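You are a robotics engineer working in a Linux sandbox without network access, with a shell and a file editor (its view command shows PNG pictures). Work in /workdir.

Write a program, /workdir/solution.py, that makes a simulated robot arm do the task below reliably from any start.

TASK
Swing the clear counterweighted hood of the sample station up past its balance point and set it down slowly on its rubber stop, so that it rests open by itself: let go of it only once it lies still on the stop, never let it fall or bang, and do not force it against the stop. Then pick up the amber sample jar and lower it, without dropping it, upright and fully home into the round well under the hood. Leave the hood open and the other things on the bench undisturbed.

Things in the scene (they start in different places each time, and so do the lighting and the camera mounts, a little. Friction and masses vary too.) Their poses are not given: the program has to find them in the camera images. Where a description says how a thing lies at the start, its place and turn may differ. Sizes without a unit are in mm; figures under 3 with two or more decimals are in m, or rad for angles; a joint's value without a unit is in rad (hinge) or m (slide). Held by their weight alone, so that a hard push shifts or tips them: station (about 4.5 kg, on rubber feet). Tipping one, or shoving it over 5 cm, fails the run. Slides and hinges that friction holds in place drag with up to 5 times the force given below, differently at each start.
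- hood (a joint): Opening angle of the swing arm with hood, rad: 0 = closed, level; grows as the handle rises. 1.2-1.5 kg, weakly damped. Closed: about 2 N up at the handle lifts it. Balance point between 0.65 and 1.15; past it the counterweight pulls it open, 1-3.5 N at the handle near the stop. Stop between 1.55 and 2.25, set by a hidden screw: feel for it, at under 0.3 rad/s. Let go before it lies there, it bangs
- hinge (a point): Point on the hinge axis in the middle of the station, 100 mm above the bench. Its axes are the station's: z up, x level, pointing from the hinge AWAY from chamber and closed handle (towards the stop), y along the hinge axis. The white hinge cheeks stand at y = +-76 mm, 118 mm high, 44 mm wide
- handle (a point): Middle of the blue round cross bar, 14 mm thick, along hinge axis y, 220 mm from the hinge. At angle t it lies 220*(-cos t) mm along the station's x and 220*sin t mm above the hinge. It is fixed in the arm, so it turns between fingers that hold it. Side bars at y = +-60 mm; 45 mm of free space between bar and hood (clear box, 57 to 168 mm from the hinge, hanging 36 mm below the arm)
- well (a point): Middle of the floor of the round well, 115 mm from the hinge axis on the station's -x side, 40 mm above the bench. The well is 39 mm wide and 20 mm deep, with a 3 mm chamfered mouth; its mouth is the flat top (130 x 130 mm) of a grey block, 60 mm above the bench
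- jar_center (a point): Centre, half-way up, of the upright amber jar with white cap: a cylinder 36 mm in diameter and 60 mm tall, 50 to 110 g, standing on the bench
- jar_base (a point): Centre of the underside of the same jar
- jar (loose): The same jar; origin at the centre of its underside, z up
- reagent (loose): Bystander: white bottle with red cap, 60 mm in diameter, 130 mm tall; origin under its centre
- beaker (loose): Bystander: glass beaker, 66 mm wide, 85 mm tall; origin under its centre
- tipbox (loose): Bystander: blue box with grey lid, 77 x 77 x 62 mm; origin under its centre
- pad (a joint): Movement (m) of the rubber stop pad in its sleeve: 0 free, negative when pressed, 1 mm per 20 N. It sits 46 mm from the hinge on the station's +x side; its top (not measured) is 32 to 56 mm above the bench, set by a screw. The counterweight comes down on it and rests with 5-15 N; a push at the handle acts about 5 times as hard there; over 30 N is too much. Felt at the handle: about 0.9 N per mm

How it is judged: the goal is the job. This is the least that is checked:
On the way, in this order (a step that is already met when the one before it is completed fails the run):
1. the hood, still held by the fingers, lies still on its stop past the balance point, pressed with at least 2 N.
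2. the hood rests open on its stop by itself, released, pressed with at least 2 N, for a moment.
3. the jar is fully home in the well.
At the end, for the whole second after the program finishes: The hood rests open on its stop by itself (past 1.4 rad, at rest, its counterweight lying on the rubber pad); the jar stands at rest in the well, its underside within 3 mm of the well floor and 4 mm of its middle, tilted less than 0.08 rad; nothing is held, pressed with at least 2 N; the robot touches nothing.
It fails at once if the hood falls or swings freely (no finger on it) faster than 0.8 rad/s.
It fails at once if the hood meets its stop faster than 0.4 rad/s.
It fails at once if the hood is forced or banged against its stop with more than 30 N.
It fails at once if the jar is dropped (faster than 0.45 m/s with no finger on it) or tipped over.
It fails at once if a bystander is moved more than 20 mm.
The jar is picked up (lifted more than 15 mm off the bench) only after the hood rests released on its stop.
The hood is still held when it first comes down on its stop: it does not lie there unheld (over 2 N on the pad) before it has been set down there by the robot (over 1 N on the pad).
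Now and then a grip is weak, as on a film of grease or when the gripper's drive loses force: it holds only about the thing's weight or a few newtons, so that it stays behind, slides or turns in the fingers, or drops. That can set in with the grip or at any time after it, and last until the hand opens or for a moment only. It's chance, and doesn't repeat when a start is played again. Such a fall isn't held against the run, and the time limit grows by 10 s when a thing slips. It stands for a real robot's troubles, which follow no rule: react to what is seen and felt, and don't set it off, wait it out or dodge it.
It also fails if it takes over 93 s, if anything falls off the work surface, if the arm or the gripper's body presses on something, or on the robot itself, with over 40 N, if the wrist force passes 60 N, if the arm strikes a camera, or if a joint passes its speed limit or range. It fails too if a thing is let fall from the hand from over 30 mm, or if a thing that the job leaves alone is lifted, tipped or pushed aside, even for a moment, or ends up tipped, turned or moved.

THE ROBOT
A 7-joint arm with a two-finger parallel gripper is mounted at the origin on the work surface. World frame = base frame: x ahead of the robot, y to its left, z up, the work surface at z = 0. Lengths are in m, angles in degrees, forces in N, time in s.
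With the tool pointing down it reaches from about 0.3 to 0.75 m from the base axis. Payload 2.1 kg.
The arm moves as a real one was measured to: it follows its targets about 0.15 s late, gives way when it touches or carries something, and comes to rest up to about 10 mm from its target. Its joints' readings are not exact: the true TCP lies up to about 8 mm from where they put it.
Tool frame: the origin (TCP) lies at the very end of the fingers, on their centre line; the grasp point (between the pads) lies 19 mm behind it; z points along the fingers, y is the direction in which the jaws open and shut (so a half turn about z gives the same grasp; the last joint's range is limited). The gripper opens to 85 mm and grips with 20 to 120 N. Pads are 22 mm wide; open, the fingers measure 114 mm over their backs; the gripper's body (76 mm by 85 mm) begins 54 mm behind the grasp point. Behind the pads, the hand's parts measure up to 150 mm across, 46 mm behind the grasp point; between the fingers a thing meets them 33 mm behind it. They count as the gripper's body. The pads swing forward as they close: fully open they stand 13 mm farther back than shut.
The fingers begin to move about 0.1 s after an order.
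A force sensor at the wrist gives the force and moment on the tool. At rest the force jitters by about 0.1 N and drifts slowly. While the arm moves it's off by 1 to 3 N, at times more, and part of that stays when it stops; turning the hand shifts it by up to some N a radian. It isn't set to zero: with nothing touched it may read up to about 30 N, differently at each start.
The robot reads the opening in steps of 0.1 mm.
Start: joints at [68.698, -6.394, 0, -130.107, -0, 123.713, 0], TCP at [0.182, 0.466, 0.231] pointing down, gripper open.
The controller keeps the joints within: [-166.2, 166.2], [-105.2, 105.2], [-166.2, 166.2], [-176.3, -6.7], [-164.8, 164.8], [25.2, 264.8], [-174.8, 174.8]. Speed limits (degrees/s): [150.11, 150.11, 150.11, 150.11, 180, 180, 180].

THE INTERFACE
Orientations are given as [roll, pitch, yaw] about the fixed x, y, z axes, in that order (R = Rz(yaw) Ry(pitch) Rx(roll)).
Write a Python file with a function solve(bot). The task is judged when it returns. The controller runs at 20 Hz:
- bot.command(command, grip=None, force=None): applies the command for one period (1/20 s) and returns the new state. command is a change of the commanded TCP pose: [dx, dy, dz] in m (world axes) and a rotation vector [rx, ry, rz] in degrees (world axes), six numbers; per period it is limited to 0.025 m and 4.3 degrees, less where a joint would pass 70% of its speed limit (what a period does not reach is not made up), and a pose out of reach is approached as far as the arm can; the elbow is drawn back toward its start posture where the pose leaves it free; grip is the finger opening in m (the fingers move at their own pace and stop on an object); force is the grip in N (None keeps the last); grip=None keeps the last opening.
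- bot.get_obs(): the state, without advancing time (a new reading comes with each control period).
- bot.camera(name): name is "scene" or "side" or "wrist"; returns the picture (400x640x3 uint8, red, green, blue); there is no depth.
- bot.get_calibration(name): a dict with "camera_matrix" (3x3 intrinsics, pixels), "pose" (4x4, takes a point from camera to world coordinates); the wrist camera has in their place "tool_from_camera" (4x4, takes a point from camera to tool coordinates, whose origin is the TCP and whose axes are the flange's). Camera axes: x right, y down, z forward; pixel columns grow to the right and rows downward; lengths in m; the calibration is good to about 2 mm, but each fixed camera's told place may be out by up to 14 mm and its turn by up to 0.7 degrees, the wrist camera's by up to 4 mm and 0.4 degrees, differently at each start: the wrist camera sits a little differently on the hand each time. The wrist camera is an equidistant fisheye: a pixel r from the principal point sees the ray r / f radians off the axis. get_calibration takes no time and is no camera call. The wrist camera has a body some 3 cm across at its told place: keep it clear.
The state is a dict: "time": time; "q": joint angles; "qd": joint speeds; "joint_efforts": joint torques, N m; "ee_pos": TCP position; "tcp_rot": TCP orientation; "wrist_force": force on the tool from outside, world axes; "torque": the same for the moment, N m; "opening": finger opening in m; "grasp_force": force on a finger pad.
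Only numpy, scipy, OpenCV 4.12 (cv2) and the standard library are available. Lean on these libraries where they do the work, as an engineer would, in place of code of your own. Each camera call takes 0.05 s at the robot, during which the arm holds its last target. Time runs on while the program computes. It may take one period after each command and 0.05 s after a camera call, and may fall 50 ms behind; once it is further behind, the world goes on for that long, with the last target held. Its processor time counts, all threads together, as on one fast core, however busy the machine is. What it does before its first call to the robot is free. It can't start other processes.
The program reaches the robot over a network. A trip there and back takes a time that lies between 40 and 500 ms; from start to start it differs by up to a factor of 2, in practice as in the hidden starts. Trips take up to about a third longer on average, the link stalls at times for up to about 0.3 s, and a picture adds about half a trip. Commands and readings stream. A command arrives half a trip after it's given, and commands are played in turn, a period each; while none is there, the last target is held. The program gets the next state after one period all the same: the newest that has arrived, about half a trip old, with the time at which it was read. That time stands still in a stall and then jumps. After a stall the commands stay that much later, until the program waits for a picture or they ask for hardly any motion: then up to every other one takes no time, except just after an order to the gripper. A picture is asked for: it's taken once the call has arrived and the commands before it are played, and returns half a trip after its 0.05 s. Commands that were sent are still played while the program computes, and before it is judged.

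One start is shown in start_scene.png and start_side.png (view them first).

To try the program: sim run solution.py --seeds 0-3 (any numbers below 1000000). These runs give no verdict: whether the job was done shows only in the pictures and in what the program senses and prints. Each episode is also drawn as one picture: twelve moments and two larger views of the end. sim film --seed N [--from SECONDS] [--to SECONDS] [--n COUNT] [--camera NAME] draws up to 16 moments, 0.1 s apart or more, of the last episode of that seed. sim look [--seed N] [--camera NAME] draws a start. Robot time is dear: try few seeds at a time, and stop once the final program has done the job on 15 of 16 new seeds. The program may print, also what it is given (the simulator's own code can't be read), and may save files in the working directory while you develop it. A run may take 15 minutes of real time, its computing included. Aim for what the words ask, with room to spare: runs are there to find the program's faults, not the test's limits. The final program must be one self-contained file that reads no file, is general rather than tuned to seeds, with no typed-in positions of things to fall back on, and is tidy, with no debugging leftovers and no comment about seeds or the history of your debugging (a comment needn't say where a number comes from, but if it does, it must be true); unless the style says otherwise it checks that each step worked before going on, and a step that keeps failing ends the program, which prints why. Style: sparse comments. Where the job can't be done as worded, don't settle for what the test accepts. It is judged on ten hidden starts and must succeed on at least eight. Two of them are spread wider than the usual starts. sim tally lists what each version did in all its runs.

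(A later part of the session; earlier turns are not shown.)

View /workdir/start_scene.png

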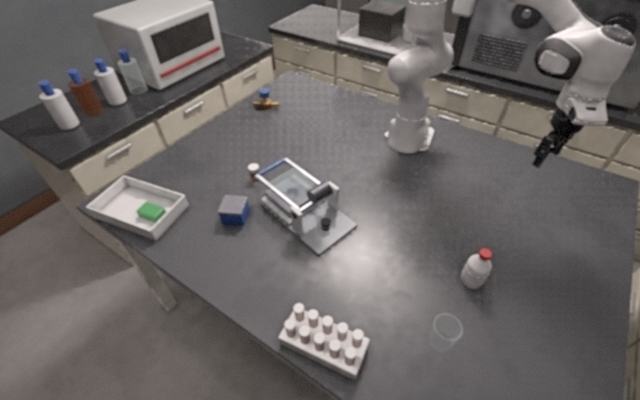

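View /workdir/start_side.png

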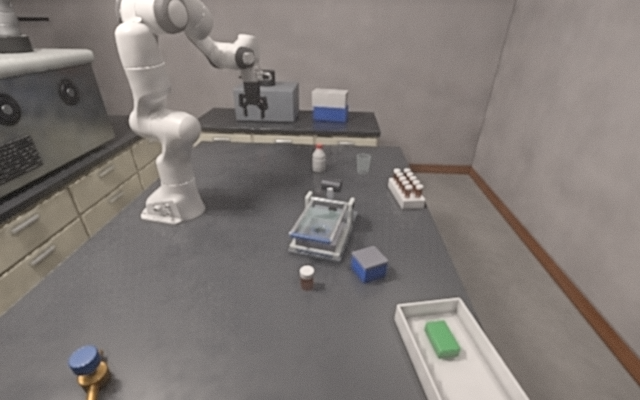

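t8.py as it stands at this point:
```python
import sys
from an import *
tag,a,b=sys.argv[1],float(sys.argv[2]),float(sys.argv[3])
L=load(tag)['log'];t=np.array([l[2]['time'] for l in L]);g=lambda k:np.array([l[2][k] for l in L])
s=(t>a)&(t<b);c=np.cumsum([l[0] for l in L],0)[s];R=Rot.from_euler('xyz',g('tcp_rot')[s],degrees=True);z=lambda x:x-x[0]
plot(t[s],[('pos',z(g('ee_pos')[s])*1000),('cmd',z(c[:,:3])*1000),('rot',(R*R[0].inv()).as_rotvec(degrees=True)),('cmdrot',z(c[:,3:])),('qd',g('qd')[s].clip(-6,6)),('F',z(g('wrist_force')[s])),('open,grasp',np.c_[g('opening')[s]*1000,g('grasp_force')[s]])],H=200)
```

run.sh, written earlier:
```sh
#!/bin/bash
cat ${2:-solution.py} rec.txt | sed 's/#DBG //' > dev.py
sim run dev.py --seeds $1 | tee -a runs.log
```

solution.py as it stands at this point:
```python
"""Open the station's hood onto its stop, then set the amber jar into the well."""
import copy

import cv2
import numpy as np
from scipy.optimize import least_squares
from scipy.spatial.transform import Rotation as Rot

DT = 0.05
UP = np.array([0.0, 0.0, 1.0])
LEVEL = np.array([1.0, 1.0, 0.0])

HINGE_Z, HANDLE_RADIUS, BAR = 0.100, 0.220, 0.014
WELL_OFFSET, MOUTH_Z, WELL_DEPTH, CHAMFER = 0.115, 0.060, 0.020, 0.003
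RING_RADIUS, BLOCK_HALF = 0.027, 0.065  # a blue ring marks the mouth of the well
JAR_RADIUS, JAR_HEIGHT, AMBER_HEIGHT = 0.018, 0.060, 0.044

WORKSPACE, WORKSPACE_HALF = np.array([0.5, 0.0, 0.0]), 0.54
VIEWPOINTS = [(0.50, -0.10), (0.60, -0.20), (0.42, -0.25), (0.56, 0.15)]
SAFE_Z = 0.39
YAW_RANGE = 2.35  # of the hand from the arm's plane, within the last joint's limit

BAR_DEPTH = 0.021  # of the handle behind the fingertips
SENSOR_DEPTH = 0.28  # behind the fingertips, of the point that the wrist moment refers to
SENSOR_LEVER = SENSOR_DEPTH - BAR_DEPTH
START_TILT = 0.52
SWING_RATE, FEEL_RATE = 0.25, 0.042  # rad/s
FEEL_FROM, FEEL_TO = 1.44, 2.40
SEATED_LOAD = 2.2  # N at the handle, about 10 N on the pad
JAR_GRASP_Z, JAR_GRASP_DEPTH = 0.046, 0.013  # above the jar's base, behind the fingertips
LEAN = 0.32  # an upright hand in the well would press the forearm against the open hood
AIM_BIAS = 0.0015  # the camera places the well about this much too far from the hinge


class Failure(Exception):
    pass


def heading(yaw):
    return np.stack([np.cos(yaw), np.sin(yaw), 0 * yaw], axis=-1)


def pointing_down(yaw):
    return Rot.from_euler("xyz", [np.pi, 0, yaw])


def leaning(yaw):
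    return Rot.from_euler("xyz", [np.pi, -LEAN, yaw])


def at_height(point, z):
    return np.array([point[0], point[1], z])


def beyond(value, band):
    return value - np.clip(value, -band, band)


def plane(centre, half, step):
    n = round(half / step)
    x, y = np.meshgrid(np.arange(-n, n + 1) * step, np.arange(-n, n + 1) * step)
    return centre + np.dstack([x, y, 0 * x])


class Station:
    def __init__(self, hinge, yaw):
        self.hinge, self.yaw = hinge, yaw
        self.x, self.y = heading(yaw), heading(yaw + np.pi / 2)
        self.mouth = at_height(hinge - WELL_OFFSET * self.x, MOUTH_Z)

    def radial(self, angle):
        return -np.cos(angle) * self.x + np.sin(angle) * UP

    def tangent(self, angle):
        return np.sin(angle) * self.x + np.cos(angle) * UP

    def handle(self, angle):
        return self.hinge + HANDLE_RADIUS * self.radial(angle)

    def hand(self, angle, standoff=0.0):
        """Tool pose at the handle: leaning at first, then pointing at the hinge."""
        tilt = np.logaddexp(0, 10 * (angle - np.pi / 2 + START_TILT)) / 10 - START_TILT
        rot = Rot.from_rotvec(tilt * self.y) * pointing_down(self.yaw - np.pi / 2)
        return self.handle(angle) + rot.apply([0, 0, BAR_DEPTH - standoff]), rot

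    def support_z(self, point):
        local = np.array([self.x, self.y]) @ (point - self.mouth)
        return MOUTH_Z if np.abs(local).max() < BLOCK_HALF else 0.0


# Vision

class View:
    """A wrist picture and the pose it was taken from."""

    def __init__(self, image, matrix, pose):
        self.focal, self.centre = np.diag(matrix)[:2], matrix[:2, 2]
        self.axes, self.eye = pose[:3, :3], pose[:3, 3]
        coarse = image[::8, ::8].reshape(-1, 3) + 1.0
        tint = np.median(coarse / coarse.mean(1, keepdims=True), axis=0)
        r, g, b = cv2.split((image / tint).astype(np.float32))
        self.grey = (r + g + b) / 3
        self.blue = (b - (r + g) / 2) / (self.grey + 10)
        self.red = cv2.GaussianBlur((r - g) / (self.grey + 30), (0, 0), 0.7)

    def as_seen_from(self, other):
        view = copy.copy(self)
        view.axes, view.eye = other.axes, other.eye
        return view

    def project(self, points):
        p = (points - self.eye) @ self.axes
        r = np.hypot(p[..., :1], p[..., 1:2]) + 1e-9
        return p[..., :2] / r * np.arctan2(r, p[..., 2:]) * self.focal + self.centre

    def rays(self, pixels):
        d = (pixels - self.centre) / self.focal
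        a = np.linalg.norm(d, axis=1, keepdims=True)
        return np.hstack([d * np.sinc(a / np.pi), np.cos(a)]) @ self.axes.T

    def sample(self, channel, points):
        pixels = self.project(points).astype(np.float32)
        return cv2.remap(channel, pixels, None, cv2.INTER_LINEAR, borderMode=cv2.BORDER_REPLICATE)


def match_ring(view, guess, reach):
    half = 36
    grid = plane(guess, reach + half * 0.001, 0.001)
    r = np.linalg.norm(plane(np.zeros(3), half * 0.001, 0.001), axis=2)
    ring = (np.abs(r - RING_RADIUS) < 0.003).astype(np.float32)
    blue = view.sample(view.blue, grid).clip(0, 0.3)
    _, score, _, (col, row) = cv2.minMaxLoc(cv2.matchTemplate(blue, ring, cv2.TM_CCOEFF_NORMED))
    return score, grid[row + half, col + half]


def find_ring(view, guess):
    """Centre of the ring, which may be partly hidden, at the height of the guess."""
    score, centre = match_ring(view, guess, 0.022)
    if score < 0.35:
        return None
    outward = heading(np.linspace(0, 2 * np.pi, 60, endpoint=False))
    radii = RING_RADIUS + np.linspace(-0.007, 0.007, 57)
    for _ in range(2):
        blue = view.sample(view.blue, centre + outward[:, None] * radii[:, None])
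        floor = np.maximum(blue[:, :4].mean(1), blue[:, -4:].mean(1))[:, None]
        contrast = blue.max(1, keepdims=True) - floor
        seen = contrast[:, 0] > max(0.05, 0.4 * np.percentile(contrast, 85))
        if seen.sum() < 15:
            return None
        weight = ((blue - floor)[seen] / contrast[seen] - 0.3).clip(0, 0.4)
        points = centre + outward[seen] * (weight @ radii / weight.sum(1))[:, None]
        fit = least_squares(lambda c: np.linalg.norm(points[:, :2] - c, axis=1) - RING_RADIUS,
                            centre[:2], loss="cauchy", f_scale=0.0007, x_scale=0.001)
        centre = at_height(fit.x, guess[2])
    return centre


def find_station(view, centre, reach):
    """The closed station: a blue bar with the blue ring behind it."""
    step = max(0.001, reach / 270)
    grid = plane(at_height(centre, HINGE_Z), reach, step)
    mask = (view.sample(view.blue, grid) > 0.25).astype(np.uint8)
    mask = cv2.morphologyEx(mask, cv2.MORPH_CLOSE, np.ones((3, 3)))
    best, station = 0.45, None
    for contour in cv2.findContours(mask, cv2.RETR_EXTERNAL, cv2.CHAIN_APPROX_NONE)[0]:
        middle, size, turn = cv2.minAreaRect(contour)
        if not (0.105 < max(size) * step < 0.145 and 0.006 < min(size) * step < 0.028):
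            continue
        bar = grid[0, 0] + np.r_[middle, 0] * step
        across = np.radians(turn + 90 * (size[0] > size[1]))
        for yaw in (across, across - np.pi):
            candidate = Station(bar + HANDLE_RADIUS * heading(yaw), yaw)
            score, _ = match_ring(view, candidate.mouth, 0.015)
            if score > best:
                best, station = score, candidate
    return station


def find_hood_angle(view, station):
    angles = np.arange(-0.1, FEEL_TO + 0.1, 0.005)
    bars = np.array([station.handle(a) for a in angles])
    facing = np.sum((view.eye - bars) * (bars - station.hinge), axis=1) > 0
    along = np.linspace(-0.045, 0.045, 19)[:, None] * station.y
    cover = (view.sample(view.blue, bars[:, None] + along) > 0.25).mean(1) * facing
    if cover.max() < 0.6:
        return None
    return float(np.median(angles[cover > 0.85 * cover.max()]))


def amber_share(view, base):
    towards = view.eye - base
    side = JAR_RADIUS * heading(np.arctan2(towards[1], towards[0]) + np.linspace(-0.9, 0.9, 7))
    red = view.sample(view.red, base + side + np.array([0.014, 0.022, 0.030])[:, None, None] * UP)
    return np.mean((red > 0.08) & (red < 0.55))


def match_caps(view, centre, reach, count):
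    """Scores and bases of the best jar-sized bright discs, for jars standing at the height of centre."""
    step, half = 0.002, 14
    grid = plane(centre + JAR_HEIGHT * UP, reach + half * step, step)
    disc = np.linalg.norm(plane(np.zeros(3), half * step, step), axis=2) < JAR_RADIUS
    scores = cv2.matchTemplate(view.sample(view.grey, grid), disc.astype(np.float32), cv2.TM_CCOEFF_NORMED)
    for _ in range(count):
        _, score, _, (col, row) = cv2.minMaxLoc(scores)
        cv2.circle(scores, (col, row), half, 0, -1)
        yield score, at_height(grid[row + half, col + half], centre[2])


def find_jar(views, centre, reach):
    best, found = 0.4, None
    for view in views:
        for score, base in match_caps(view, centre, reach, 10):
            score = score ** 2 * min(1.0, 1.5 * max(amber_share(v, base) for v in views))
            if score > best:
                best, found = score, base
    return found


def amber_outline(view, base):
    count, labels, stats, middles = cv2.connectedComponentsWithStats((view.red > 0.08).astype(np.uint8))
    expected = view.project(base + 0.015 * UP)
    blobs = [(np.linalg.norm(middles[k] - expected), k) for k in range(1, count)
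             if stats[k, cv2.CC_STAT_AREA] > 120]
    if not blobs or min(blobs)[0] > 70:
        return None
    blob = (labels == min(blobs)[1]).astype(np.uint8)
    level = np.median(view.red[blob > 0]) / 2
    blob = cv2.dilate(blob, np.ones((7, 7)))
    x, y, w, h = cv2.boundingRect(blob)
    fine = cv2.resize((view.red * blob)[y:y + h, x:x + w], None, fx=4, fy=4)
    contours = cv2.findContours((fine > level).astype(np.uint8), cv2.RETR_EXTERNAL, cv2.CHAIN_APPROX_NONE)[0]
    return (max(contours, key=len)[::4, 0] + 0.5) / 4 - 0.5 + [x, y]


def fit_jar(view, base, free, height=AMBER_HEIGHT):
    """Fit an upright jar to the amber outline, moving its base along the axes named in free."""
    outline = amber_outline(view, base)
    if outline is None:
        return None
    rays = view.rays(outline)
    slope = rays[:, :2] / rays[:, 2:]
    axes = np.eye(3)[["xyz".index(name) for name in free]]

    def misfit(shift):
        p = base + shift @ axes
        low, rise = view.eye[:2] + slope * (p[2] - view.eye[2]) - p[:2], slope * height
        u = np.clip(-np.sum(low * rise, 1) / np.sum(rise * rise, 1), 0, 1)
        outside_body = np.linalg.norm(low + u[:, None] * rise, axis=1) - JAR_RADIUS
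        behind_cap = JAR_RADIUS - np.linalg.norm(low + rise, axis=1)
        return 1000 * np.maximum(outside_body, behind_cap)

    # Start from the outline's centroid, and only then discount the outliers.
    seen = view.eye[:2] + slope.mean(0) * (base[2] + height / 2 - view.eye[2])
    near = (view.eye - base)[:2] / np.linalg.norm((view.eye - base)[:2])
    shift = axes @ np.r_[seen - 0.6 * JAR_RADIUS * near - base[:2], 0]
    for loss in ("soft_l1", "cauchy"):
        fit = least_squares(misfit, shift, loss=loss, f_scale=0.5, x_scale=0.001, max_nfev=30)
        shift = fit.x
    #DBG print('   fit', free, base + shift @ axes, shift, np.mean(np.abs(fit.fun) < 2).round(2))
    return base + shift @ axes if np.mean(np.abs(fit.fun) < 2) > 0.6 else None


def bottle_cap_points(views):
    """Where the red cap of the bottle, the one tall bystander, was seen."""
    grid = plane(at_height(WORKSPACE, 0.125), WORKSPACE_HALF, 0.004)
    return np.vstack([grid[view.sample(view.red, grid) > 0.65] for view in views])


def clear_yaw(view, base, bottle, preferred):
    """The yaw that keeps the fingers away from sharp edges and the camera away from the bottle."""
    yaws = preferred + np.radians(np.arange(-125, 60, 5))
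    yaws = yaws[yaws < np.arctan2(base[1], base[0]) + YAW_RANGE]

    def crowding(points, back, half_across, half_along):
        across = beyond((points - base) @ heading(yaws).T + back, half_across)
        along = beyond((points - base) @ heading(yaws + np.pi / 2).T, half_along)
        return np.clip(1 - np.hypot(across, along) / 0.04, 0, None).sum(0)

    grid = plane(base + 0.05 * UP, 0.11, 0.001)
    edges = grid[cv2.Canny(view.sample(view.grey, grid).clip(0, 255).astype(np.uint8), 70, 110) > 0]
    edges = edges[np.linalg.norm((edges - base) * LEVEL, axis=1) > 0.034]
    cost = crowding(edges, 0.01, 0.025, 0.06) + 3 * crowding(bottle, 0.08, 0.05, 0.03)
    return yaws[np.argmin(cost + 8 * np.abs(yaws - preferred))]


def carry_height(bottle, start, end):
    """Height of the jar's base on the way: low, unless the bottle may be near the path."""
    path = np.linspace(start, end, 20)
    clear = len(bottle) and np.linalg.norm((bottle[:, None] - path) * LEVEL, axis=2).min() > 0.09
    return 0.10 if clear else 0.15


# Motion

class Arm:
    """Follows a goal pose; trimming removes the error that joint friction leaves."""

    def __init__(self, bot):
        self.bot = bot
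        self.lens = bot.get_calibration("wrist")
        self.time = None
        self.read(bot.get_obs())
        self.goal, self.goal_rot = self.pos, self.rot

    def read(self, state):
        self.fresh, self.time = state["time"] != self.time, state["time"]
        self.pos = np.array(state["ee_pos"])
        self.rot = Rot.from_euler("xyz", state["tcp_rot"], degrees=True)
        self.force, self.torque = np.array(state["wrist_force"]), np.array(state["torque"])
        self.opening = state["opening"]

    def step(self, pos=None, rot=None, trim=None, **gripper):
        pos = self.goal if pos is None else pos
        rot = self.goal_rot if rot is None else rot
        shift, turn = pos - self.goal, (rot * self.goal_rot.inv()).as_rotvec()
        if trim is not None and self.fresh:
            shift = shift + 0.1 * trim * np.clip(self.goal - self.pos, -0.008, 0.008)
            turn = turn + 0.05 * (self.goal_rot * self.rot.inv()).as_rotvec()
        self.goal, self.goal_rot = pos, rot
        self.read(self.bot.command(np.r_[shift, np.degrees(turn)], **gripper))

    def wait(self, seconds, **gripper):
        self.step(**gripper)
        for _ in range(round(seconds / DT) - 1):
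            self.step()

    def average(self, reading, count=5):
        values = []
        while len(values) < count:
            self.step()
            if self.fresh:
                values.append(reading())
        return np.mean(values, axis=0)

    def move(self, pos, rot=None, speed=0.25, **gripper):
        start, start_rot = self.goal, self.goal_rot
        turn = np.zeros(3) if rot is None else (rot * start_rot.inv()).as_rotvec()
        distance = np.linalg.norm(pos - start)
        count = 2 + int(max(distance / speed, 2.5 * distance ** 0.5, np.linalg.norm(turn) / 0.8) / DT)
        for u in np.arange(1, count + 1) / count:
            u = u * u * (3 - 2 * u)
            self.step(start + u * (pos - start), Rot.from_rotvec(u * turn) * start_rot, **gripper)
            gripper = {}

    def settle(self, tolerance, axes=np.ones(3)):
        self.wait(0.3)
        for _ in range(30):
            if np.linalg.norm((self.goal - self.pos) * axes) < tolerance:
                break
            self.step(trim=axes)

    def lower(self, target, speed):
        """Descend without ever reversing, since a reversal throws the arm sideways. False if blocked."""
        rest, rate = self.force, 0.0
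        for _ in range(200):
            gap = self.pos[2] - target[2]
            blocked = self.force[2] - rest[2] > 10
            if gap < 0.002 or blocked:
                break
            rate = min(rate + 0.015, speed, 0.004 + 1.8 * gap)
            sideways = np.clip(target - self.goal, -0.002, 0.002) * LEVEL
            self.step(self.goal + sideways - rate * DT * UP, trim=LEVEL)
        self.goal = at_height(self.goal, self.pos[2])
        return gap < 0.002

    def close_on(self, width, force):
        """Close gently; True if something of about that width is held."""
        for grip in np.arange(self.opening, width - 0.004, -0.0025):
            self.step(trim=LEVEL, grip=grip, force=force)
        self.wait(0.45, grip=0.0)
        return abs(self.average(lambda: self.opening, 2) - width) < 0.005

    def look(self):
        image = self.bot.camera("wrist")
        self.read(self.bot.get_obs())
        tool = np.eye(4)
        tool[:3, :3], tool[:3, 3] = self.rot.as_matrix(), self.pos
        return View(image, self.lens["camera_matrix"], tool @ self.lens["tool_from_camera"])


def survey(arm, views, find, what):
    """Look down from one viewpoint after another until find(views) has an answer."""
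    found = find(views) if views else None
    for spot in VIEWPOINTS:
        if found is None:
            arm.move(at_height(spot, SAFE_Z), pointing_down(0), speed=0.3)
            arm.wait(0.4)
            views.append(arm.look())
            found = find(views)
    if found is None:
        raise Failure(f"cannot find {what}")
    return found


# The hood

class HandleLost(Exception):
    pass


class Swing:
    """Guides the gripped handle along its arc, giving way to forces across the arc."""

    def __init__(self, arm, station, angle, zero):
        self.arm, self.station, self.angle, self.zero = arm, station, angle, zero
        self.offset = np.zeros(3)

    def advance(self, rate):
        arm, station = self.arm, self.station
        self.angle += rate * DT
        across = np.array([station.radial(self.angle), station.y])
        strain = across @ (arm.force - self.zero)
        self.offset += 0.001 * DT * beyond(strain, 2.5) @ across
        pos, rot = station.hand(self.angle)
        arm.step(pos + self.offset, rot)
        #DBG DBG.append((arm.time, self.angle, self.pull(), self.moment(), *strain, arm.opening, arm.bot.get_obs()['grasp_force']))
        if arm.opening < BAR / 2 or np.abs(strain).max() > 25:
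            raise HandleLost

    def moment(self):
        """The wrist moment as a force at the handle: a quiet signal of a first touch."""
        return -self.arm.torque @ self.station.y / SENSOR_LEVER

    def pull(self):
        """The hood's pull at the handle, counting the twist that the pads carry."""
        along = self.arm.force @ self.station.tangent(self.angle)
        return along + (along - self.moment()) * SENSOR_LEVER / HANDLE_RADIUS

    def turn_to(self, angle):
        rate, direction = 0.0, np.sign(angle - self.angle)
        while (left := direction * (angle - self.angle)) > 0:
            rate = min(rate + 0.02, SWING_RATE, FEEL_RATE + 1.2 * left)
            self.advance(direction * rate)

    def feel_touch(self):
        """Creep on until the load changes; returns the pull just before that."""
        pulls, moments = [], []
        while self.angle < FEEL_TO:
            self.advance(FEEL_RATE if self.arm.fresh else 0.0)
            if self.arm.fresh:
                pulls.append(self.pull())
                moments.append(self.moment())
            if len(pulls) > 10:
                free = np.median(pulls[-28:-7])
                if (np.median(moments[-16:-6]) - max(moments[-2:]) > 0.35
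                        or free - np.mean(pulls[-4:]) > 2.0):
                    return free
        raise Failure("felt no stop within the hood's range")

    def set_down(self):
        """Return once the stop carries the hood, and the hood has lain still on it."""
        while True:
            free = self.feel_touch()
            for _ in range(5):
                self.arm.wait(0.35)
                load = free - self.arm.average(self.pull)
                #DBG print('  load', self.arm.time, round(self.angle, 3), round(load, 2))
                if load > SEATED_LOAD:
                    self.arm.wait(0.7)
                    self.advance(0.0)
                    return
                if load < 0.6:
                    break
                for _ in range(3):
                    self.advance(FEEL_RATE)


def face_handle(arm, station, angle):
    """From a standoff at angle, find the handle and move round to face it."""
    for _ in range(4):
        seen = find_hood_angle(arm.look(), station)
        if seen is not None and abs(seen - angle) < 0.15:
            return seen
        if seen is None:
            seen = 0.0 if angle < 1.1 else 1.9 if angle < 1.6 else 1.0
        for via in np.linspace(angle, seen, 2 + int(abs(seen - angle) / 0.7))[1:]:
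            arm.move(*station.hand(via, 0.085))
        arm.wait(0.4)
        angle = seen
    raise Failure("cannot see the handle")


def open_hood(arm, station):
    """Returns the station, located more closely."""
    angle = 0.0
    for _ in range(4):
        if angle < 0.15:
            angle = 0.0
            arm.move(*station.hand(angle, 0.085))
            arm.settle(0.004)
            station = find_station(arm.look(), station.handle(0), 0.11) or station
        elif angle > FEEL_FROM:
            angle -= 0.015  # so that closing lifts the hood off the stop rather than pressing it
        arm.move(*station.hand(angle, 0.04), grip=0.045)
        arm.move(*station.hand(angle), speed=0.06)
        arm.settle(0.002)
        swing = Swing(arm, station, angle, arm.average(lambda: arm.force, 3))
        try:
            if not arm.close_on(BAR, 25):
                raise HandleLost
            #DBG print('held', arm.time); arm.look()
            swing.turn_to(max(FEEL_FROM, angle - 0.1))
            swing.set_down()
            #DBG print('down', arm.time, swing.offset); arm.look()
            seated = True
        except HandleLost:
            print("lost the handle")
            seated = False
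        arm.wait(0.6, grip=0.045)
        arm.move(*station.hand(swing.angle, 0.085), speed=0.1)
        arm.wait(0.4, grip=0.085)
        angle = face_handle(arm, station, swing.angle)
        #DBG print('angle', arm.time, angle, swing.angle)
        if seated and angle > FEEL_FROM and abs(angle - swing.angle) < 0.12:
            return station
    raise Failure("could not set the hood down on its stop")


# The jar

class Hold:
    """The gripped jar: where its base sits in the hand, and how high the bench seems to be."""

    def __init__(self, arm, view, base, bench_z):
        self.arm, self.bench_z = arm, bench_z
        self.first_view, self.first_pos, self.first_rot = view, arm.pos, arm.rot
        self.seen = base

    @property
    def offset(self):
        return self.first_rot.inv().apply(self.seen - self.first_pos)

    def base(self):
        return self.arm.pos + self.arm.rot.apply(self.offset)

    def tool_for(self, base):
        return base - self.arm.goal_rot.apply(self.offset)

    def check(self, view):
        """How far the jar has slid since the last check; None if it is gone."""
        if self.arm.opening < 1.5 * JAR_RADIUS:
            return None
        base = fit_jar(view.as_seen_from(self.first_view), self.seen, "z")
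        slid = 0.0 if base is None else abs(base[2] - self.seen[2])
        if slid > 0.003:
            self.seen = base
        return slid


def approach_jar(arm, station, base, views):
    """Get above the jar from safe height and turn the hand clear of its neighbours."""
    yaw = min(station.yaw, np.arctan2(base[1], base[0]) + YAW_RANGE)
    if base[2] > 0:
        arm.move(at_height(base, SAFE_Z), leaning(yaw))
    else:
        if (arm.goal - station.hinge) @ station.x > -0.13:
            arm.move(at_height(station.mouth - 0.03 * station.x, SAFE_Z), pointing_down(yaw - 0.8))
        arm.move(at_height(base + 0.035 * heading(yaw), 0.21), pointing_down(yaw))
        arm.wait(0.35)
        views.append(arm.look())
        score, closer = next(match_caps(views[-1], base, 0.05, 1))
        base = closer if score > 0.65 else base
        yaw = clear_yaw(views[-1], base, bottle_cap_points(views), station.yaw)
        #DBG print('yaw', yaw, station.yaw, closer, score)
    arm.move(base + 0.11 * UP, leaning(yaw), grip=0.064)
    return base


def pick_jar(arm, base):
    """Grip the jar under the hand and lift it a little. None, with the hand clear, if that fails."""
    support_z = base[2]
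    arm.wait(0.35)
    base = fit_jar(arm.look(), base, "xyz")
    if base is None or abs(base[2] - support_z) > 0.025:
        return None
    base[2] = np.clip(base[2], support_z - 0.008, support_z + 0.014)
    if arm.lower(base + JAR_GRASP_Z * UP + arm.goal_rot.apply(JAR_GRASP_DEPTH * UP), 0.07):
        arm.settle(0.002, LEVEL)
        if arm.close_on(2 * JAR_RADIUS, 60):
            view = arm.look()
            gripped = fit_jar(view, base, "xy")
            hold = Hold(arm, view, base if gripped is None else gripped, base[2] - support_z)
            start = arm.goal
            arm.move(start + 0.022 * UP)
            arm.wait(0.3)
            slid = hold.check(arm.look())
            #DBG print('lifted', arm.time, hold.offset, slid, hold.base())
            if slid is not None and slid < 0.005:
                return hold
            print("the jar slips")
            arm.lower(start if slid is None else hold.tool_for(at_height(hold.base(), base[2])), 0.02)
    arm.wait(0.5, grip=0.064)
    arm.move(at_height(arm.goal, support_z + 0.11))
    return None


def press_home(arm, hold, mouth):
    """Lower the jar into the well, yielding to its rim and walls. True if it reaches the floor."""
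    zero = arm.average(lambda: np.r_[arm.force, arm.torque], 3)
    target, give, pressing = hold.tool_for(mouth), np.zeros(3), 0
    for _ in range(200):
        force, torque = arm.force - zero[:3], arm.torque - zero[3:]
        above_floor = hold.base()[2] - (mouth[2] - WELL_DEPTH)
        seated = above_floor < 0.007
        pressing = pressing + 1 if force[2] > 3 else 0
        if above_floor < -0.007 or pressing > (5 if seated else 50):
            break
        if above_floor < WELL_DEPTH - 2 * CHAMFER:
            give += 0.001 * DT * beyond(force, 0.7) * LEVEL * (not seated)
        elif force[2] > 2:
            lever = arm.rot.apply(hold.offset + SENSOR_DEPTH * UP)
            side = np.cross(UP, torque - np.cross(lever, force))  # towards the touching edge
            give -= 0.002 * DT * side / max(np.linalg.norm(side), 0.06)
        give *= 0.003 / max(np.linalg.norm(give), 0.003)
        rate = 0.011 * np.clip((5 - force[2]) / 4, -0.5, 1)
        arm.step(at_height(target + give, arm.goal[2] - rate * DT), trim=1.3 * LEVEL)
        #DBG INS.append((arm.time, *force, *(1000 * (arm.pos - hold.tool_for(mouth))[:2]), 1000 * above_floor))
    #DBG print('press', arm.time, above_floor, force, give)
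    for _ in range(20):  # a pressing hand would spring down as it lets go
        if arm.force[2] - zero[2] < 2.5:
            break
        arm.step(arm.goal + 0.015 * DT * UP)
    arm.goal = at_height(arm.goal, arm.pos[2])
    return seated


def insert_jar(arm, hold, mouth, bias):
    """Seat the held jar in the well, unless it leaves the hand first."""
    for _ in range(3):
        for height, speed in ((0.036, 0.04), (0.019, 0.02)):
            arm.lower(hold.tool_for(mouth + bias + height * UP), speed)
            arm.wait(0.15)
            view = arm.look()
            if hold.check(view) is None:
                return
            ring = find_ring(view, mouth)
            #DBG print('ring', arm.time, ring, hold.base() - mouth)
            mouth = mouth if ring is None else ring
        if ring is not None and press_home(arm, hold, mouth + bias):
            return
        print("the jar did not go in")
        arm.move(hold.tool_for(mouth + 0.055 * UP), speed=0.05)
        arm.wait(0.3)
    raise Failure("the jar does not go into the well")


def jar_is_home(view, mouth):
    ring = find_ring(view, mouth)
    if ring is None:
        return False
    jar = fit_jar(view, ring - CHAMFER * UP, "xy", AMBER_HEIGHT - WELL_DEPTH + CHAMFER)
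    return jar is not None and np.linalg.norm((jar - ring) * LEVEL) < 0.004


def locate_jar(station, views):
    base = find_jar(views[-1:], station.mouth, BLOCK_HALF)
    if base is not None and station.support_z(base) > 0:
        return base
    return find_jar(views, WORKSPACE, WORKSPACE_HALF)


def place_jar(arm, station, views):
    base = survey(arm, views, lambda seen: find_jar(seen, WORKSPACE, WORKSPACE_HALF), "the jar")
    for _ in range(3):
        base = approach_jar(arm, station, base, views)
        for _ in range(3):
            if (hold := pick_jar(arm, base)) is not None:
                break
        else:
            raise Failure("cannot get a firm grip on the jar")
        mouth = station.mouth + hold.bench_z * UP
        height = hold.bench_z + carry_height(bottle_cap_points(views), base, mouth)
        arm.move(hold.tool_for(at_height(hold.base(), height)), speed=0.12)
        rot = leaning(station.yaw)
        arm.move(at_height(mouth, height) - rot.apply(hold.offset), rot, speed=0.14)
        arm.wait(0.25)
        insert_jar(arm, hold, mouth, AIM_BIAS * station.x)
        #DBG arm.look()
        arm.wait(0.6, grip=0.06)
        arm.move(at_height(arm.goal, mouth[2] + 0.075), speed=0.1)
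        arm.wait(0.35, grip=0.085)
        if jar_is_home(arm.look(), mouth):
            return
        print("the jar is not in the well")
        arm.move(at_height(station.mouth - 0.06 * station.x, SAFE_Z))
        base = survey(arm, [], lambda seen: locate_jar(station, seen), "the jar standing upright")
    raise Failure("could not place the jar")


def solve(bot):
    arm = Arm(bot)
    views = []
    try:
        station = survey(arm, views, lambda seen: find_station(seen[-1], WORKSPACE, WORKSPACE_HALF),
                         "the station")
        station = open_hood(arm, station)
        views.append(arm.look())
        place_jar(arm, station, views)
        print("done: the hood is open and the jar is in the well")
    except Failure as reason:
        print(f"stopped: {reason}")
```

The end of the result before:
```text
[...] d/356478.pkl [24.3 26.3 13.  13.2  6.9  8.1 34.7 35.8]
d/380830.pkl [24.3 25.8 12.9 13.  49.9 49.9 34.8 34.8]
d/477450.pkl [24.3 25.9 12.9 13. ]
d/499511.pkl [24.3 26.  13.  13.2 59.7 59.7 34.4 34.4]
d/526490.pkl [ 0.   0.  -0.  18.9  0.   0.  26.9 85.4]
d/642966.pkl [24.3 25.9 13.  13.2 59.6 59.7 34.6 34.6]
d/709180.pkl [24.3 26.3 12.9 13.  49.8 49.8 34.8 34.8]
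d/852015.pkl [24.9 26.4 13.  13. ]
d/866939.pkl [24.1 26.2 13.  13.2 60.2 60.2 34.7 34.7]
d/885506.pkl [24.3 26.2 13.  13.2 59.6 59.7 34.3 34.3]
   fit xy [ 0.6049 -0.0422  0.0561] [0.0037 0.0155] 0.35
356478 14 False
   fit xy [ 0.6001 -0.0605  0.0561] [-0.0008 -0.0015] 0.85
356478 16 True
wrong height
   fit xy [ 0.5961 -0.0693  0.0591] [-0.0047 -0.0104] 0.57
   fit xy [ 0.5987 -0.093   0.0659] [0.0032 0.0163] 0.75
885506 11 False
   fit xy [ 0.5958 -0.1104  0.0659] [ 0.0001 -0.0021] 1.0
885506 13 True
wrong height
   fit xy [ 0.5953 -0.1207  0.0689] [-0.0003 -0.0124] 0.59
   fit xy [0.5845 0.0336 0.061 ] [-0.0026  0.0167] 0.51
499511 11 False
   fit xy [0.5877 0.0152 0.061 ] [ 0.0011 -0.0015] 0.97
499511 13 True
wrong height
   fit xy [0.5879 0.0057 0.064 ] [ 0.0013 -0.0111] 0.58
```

```bash
cd /workdir; python3 t8.py 356478 48 62
```

View /workdir/m.png

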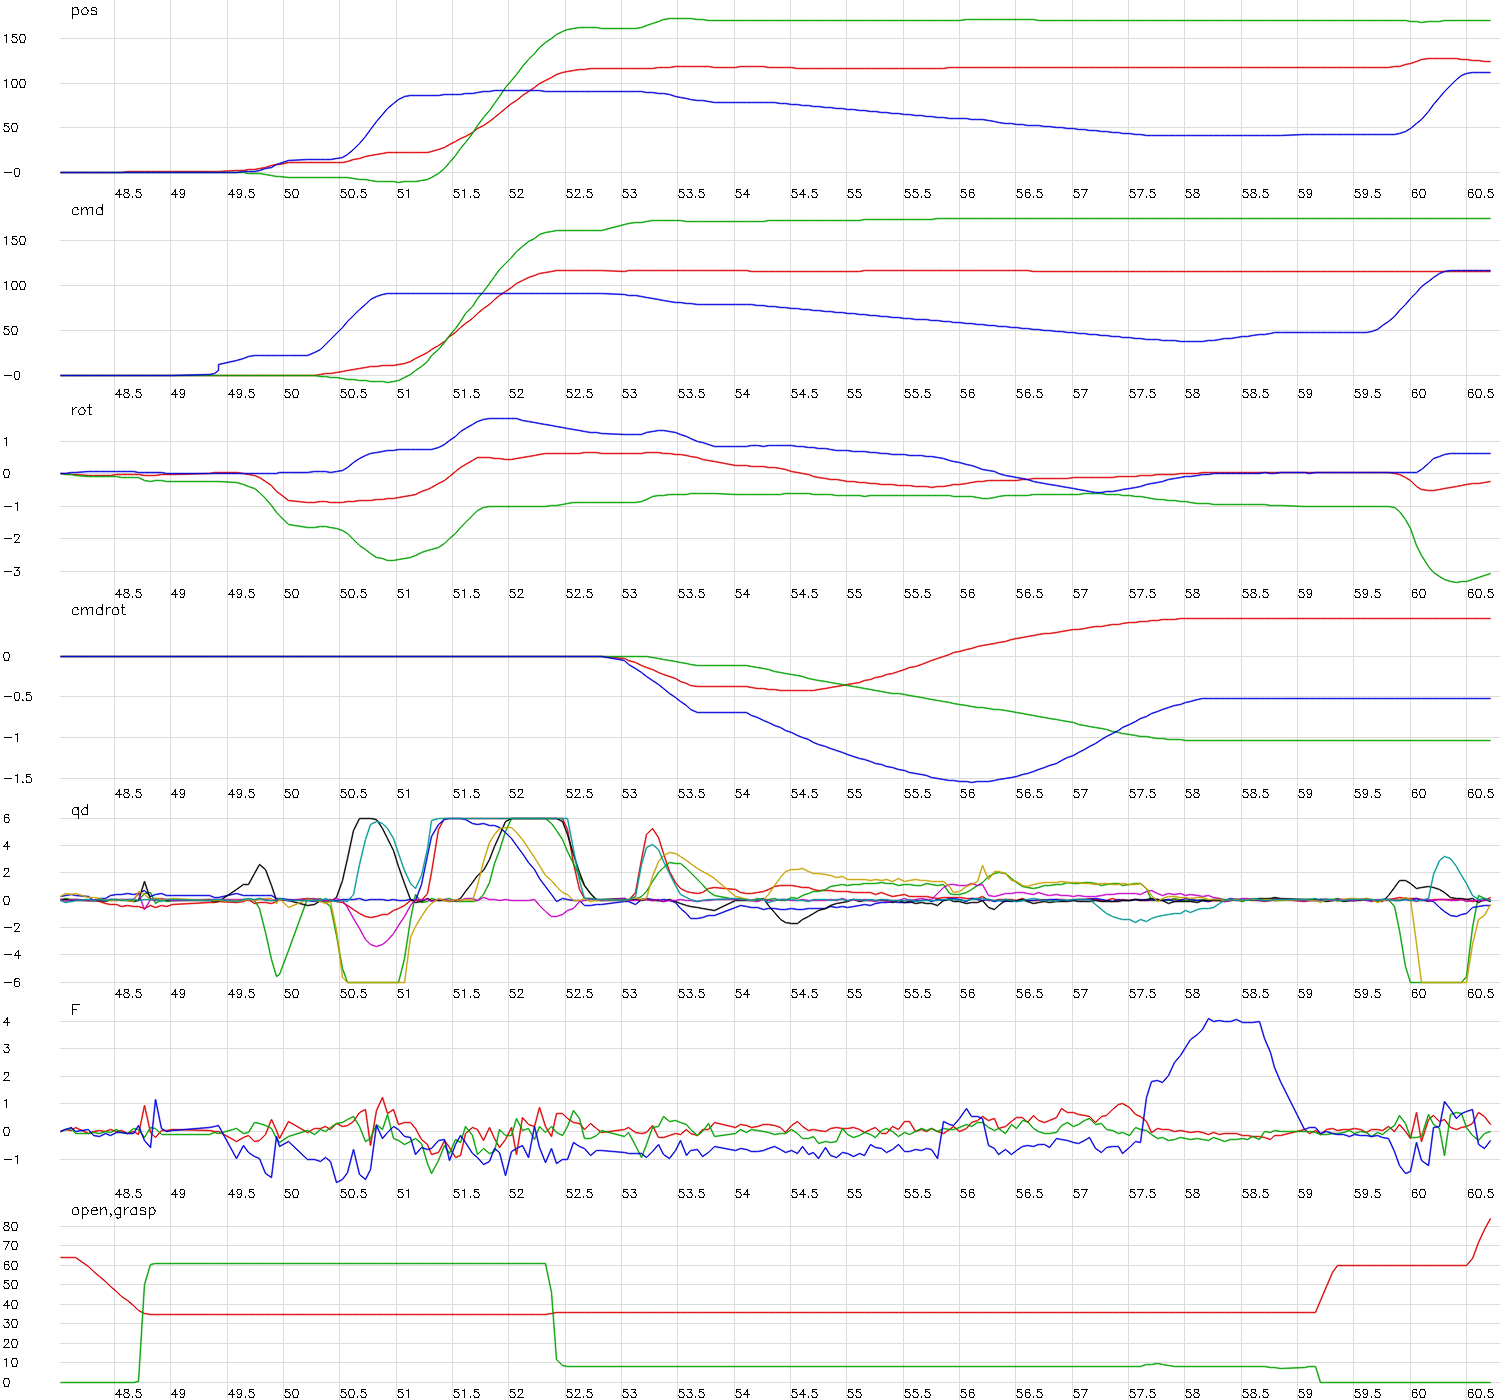

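```bash
cd /workdir; cat > t9.py <<'E'
from solution import *
def reach(pos,rot):
    z=rot.apply(UP);v=pos-.28*z-.333*UP;a=v@z;return np.hypot(np.linalg.norm(v-a*z)-.088,a)
def hand(st,t,so,roll,lag):
    tilt=np.logaddexp(0,10*(t-np.pi/2+START_TILT-lag))/10-START_TILT
    rot=Rot.from_rotvec(tilt*st.y)*Rot.from_euler('xyz',[np.pi,-roll,st.yaw-np.pi/2]);return st.handle(t)+rot.apply([0,0,BAR_DEPTH-so]),rot
for h,yaw in(([.47,0],1.57),([.42,-.03],1.9),([.56,.1],1.57),([.62,.15],1.57),([.65,.18],1.25),([.65,.18],1.85),([.69,.22],1.57),([.68,.2],1.1)):
    st=Station(np.r_[h,.1],yaw);print(h,yaw,'r handle',np.linalg.norm(st.handle(2.25)[:2]).round(2))
    for lag in(0,.35):
        print('  lag',lag,[(round(float(max(reach(*hand(st,t,0,r,lag)) for t in np.linspace(0,2.25,10))),2),round(float(reach(*hand(st,2.25,.085,r,lag))),2)) for r in(0,.15,.3,.45,.6)])
E
python3 t9.py
```

```text
[0.47, 0] 1.57 r handle 0.49
  lag 0 [(0.5, 0.56), (0.47, 0.51), (0.43, 0.46), (0.4, 0.41), (0.38, 0.36)]
  lag 0.35 [(0.5, 0.52), (0.47, 0.48), (0.43, 0.43), (0.4, 0.38), (0.38, 0.33)]
[0.42, -0.03] 1.9 r handle 0.39
  lag 0 [(0.56, 0.41), (0.54, 0.36), (0.51, 0.31), (0.48, 0.26), (0.46, 0.21)]
  lag 0.35 [(0.56, 0.41), (0.54, 0.36), (0.51, 0.31), (0.48, 0.26), (0.46, 0.21)]
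[0.56, 0.1] 1.57 r handle 0.61
  lag 0 [(0.63, 0.68), (0.59, 0.64), (0.55, 0.59), (0.52, 0.54), (0.48, 0.49)]
  lag 0.35 [(0.59, 0.64), (0.56, 0.59), (0.52, 0.54), (0.48, 0.49), (0.45, 0.45)]
[0.62, 0.15] 1.57 r handle 0.68
  lag 0 [(0.7, 0.76), (0.67, 0.71), (0.63, 0.66), (0.59, 0.61), (0.56, 0.56)]
  lag 0.35 [(0.67, 0.71), (0.63, 0.66), (0.59, 0.61), (0.56, 0.57), (0.52, 0.52)]
[0.65, 0.18] 1.25 r handle 0.76
  lag 0 [(0.82, 0.88), (0.79, 0.84), (0.76, 0.8), (0.72, 0.76), (0.69, 0.72)]
  lag 0.35 [(0.76, 0.81), (0.73, 0.77), (0.7, 0.73), (0.67, 0.69), (0.64, 0.65)]
[0.65, 0.18] 1.85 r handle 0.69
  lag 0 [(0.68, 0.71), (0.64, 0.66), (0.6, 0.61), (0.57, 0.56), (0.54, 0.51)]
  lag 0.35 [(0.68, 0.69), (0.64, 0.63), (0.6, 0.58), (0.57, 0.53), (0.54, 0.48)]
[0.69, 0.22] 1.57 r handle 0.78
  lag 0 [(0.8, 0.85), (0.76, 0.8), (0.73, 0.76), (0.69, 0.71), (0.65, 0.66)]
  lag 0.35 [(0.76, 0.8), (0.72, 0.75), (0.69, 0.71), (0.65, 0.66), (0.62, 0.61)]
[0.68, 0.2] 1.1 r handle 0.81
  lag 0 [(0.89, 0.95), (0.86, 0.91), (0.83, 0.88), (0.8, 0.84), (0.77, 0.8)]
  lag 0.35 [(0.82, 0.86), (0.79, 0.83), (0.76, 0.8), (0.74, 0.76), (0.71, 0.73)]
```

```bash
cd /workdir; python3 - <<'E'
s=open('solution.py').read()
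def rep(a,b):
    global s
    assert s.count(a)==1,a
    s=s.replace(a,b)
rep("import copy\n","import copy\nfrom functools import cached_property\n")
rep('''SENSOR_DEPTH = 0.28  # behind the fingertips, of the point that the wrist moment refers to
SENSOR_LEVER = SENSOR_DEPTH - BAR_DEPTH
START_TILT = 0.52
''','''START_TILT, STANDOFF = 0.52, 0.085
POSTURES = [(0, 0), (0.15, 0), (0.3, 0), (0.45, 0), (0.45, 0.35), (0.6, 0.35)]  # lean, lag
''')
rep('''YAW_RANGE = 2.35''','''SHOULDER_Z, WRIST_OFFSET, MIN_STRETCH, MAX_STRETCH = 0.333, 0.088, 0.28, 0.68
WRIST_DEPTH = 0.28  # behind the fingertips; the wrist moment refers to this point
YAW_RANGE = 2.35''')
rep('''def leaning(yaw):
    return Rot.from_euler("xyz", [np.pi, -LEAN, yaw])
''','''def leaning(yaw, lean=LEAN):
    return Rot.from_euler("xyz", [np.pi, -lean, yaw])


def stretch(pos, rot):
    """Distance from shoulder to wrist at a tool pose."""
    axis = rot.apply(UP)
    span = pos - WRIST_DEPTH * axis - SHOULDER_Z * UP
    return np.hypot(np.linalg.norm(np.cross(span, axis)) - WRIST_OFFSET, span @ axis)
''')
a=s.index('    def hand(self');b=s.index('    def support_z')
s=s[:a]+'''    def hand(self, angle, standoff=0.0, posture=None):
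        """Tool pose at the handle: at a fixed tilt at first, then turning with the hood."""
        lean, lag = posture or self.posture
        tilt = np.logaddexp(0, 10 * (angle - lag - np.pi / 2 + START_TILT)) / 10 - START_TILT
        rot = Rot.from_rotvec(tilt * self.y) * leaning(self.yaw - np.pi / 2, lean)
        return self.handle(angle) + rot.apply([0, 0, BAR_DEPTH - standoff]), rot

    @cached_property
    def posture(self):
        """The least lean towards the robot, and lag behind the hood, that keeps the whole arc in reach."""
        for posture in POSTURES:
            if all(stretch(*self.hand(a, STANDOFF, posture)) < MAX_STRETCH for a in (0, 0.8, 1.6, 2.28)):
                break
        return posture

'''+s[b:]
s=s.replace("angle, 0.085)","angle, STANDOFF)").replace("via, 0.085)","via, STANDOFF)")
a=s.index('    def moment(self');b=s.index('    def turn_to')
s=s[:a]+'''    def moment(self):
        """The wrist moment as a force at the handle: a quiet signal of a first touch."""
        return -self.arm.torque @ self.station.y / (WRIST_DEPTH - BAR_DEPTH)

    def pull(self):
        """The hood's pull at the handle, counting the twist that the pads carry."""
        arm, station = self.arm, self.station
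        wrist = station.handle(self.angle) - arm.goal_rot.apply((WRIST_DEPTH - BAR_DEPTH) * UP)
        about_hinge = arm.torque + np.cross(wrist - station.hinge, arm.force - self.zero)
        return about_hinge @ station.y / HANDLE_RADIUS

'''+s[b:]
s=s.replace("SENSOR_DEPTH","WRIST_DEPTH")
rep('''    return yaws[np.argmin(cost + 8''','''    spans = np.array([stretch(base + 0.08 * UP, leaning(yaw)) for yaw in yaws])
    cost += 2000 * np.abs(spans - spans.clip(MIN_STRETCH, MAX_STRETCH))
    return yaws[np.argmin(cost + 8''')
rep("return 0.10 if clear else 0.15","return 0.11 if clear else 0.165")
rep("arm.move(hold.tool_for(at_height(hold.base(), height)), speed=0.12)","arm.move(at_height(arm.goal, hold.tool_for(height * UP)[2]), speed=0.12)")
rep('''        tool = np.eye(4)
''','''        if np.linalg.norm(self.goal - self.pos) > 0.03:  # the goal was out of reach
            self.goal, self.goal_rot = self.pos, self.rot
        tool = np.eye(4)
''')
s=s.replace("grip=0.064","grip=0.07").replace("grip=0.06)","grip=0.07)")
rep('''< 0.12:
            return station''','''< 0.12:
            arm.move(at_height(arm.goal, max(arm.goal[2], SAFE_Z - 0.03)))
            return station''')
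rep("def open_hood(arm, station):","def open_hood(arm, station, views):")
rep("def face_handle(arm, station, angle):","def face_handle(arm, station, angle, views):")
rep("        seen = find_hood_angle(arm.look(), station)\n","        views.append(arm.look())\n        seen = find_hood_angle(views[-1], station)\n")
rep("face_handle(arm, station, swing.angle)","face_handle(arm, station, swing.angle, views)")
rep("open_hood(arm, station)\n        views.append(arm.look())\n","open_hood(arm, station, views)\n")
rep("print('held', arm.time)","print('held', arm.time, station.hinge, station.yaw, station.posture)")
rep('''        for height, speed in ((0.036, 0.04), (0.019, 0.02)):
''','''        for height, speed in ((0.036, 0.04), (0.019, 0.02)):
            if not hold.held():
                return
''')
rep('''            if hold.check(view) is None:
                return
''','''            hold.track(view)
''')
a=s.index('    def check(self');b=s.index('def approach_jar')
s=s[:a]+'''    def held(self):
        return self.arm.opening > 1.5 * JAR_RADIUS

    def track(self, view):
        """Follow the jar if it slides in the fingers. True if it is seen to sit where it did."""
        base = fit_jar(view.as_seen_from(self.first_view), self.seen, "z") if self.held() else None
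        if base is None:
            return False
        firm = abs(base[2] - self.seen[2]) < 0.004
        if not firm:
            self.seen = base
        return firm


'''+s[b:]
rep('''            slid = hold.check(arm.look())
            #DBG print('lifted', arm.time, hold.offset, slid, hold.base())
            if slid is not None and slid < 0.005:
                return hold
            print("the jar slips")
            arm.lower(start if slid is None else hold.tool_for(at_height(hold.base(), base[2])), 0.02)
''','''            #DBG print('lifted', arm.time, hold.offset, hold.base())
            if hold.track(arm.look()):
                return hold
            print("the jar slips")
            if hold.held():
                arm.lower(at_height(arm.goal, hold.tool_for(base)[2]), 0.02)
''')
rep('''            start = arm.goal
            arm.move(start + 0.022 * UP)''','''            arm.move(arm.goal + 0.022 * UP)''')
rep("if ring is not None and press_home","if not hold.held() or ring is not None and press_home")
open('solution.py','w').write(s)
E
./run.sh 15-20 | grep -v "fit z"
```

```text
seed 15: ran (39.1 s, 0.07 s of it while the program computed)
  peaks (forces smoothed over 0.04 s; joint_speed as a share of its limit): {'wrist_N': 12.74, 'joint_speed': 0.57}
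  printed:
    held 9.175 [0.6387 0.0001 0.1   ] 1.2847448625289406 (0.45, 0)
      load 27.3 1.875 2.26
    down 28.05 [-0.0054  0.0032  0.009 ]
    angle 30.2583 1.8250000000000015 1.87486256856628
    yaw -0.46058438946538893 1.2847448625289406 [ 0.71  -0.554  0.   ] 0.5318927764892578
    stopped: cannot get a firm grip on the jar
    tag 782038
seed 16: ran (55.15 s, 0.12 s of it while the program computed)
  peaks (forces smoothed over 0.04 s; joint_speed as a share of its limit): {'wrist_N': 12.77, 'joint_speed': 0.53}
  printed:
    held 9.05 [0.6857 0.1578 0.1   ] 1.4550371031665859 (0.45, 0.35)
      load 26.7583 1.86 1.86
      load 27.5167 1.866 2.76
    down 28.2583 [-0.0052  0.0037  0.0083]
    angle 30.4417 1.8425000000000016 1.8664625685662801
    yaw 1.4550371031665859 1.4550371031665859 [ 0.522 -0.382  0.   ] 0.9081909656524658
       fit xyz [ 0.5202 -0.3801  0.0023] [-0.0018  0.0019  0.0023] 1.0
       fit xy [ 0.5238 -0.3785  0.0023] [0.0036 0.0015] 1.0
    lifted 39.7333 [-0.0122  0.002   0.0318] [ 0.5311 -0.3847  0.0177]
    ring 45.4333 [0.6593 0.0602 0.0623] [-0.0006  0.0002  0.0306]
    ring 46.2917 [0.6596 0.0597 0.0623] [0.0024 0.009  0.0154]
    press 51.1917 0.0005783361354644648 [-0.6163 -0.1502  4.4121] [0.0005 0.0003 0.    ]
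       fit xy [0.6599 0.0581 0.0593] [ 0.0008 -0.0016] 1.0
    done: the hood is open and the jar is in the well
    tag 519058
seed 17: ran (59.56 s, 0.12 s of it while the program computed)
  peaks (forces smoothed over 0.04 s; joint_speed as a share of its limit): {'wrist_N': 16.98, 'joint_speed': 0.54}
  printed:
    held 8.975 [0.6497 0.0356 0.1   ] 1.4640606918881014 (0.3, 0)
      load 32.075 2.081 2.4
    down 32.8167 [-0.0075  0.0055  0.0179]
    angle 35.0833 2.0275000000000016 2.080662568566279
    yaw 1.4640606918881014 1.4640606918881014 [ 0.532 -0.436  0.   ] 0.9413146376609802
       fit xyz [ 0.5333 -0.4361  0.0082] [ 0.0013 -0.0001  0.0082] 1.0
       fit xy [ 0.5358 -0.4375  0.0082] [ 0.0026 -0.0014] 1.0
    lifted 44.5583 [-0.0136  0.0016  0.0274] [ 0.5431 -0.4437  0.0241]
    ring 49.0583 [ 0.632  -0.0705  0.0682] [ 0.0026 -0.0065  0.0372]
    ring 50.7083 [ 0.6319 -0.07    0.0682] [-0.0027  0.0013  0.0204]
    press 55.3583 -0.0002765202147209933 [-0.92   -0.411   5.2387] [0. 0. 0.]
       fit xy [ 0.6315 -0.0712  0.0652] [-0.0001 -0.0016] 1.0
    done: the hood is open and the jar is in the well
    tag 547065
seed 18: ran (53.32 s, 0.12 s of it while the program computed)
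  peaks (forces smoothed over 0.04 s; joint_speed as a share of its limit): {'wrist_N': 12.17, 'joint_speed': 0.61}
  printed:
    held 8.9833 [0.6712 0.0641 0.1   ] 1.299849513283543 (0.45, 0.35)
      load 22.5 1.688 2.02
      load 23.2417 1.694 2.82
    down 24.0 [-0.0049  0.0027  0.005 ]
    angle 26.1333 1.6650000000000014 1.6942625685662809
    yaw -0.3582132761110701 1.299849513283543 [ 0.518 -0.346  0.   ] 0.9186317920684814
       fit xyz [ 0.5272 -0.3537 -0.0025] [ 0.0092 -0.0077 -0.0025] 1.0
       fit xy [ 0.5291 -0.3568 -0.0025] [ 0.0019 -0.0031] 0.85
    lifted 36.3083 [-0.0142  0.0017  0.0311] [ 0.5361 -0.3625  0.015 ]
    ring 40.8583 [ 0.6306 -0.0274  0.0575] [-0.0004  0.0007  0.0349]
    ring 41.8917 [ 0.6328 -0.03    0.0575] [-0.0032  0.0061  0.0185]
    press 49.4417 -0.00016102604371448503 [-1.0158  0.0129  4.7909] [0.0012 0.0027 0.    ]
       fit xy [ 0.6296 -0.0299  0.0545] [-0.0009 -0.0014] 0.62
    done: the hood is open and the jar is in the well
    tag 161912
seed 19: ran (57.33 s, 0.12 s of it while the program computed)
  peaks (forces smoothed over 0.04 s; joint_speed as a share of its limit): {'wrist_N': 12.88, 'joint_speed': 0.54}
  printed:
    held 9.1167 [0.5036 0.1928 0.1   ] 1.2924966586718887 (0.45, 0)
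      load 29.0917 1.957 2.91
    down 29.8333 [-0.0071 -0.001   0.0033]
    angle 32.275 1.9150000000000018 1.9567625685662797
    yaw 1.2924966586718887 1.2924966586718887 [ 0.514 -0.28   0.   ] 0.9093173146247864
       fit xyz [ 0.5136 -0.2738 -0.0036] [-0.0004  0.0062 -0.0036] 1.0
       fit xy [ 0.5187 -0.2726 -0.0036] [0.005  0.0012] 0.8
    lifted 41.9667 [-0.0114  0.0037  0.0301] [ 0.5257 -0.2782  0.0137]
    ring 46.7333 [0.4625 0.0939 0.0564] [-0.0012  0.0008  0.0366]
    ring 48.3917 [0.4636 0.0938 0.0564] [-0.0026  0.0005  0.0173]
    press 52.9417 -0.00027476999730330354 [-0.9746  0.124   5.4189] [0. 0. 0.]
       fit xy [0.4622 0.0904 0.0534] [ 0.0004 -0.002 ] 0.87
    done: the hood is open and the jar is in the well
    tag 560671
seed 20: ran (57.54 s, 0.05 s of it while the program computed)
  peaks (forces smoothed over 0.04 s; joint_speed as a share of its limit): {'wrist_N': 15.46, 'joint_speed': 0.58}
  printed:
    held 8.8333 [0.615 0.114 0.1  ] 1.5707963267948966 (0.3, 0)
      load 29.6167 1.984 1.89
      load 30.4667 1.99 2.76
    down 31.2083 [-0.0043  0.0047  0.0134]
    angle 33.4333 1.9400000000000017 1.9903625685662796
    yaw 1.5707963267948966 1.5707963267948966 [ 0.484 -0.39   0.   ] 0.9156594276428223
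       fit xyz [ 0.4828 -0.3875  0.0036] [-0.0012  0.0025  0.0036] 1.0
       fit xy [ 0.4845 -0.3869  0.0036] [0.0017 0.0006] 1.0
    lifted 42.7 [-0.0135  0.0007  0.0316] [ 0.4917 -0.3936  0.0169]
    ring 47.8333 [0.6059 0.0111 0.0636] [-0.0003  0.0007  0.0349]
    ring 48.8583 [0.6058 0.0112 0.0636] [0.0002 0.003  0.0188]
    press 53.7583 0.0001803330561429492 [-0.7663 -0.2838  4.5983] [0. 0. 0.]
       fit xy [0.6054 0.0095 0.0606] [ 0.0001 -0.0016] 1.0
    done: the hood is open and the jar is in the well
    tag 877036
seed 15 drawn, picture: /workdir/pics/film_24_15.png
seed 16 drawn, picture: /workdir/pics/film_24_16.png
seed 17 drawn, picture: /workdir/pics/film_24_17.png
seed 18 drawn, picture: /workdir/pics/film_24_18.png
seed 19 drawn, picture: /workdir/pics/film_24_19.png
seed 20 drawn, picture: /workdir/pics/film_24_20.png
6 run
```

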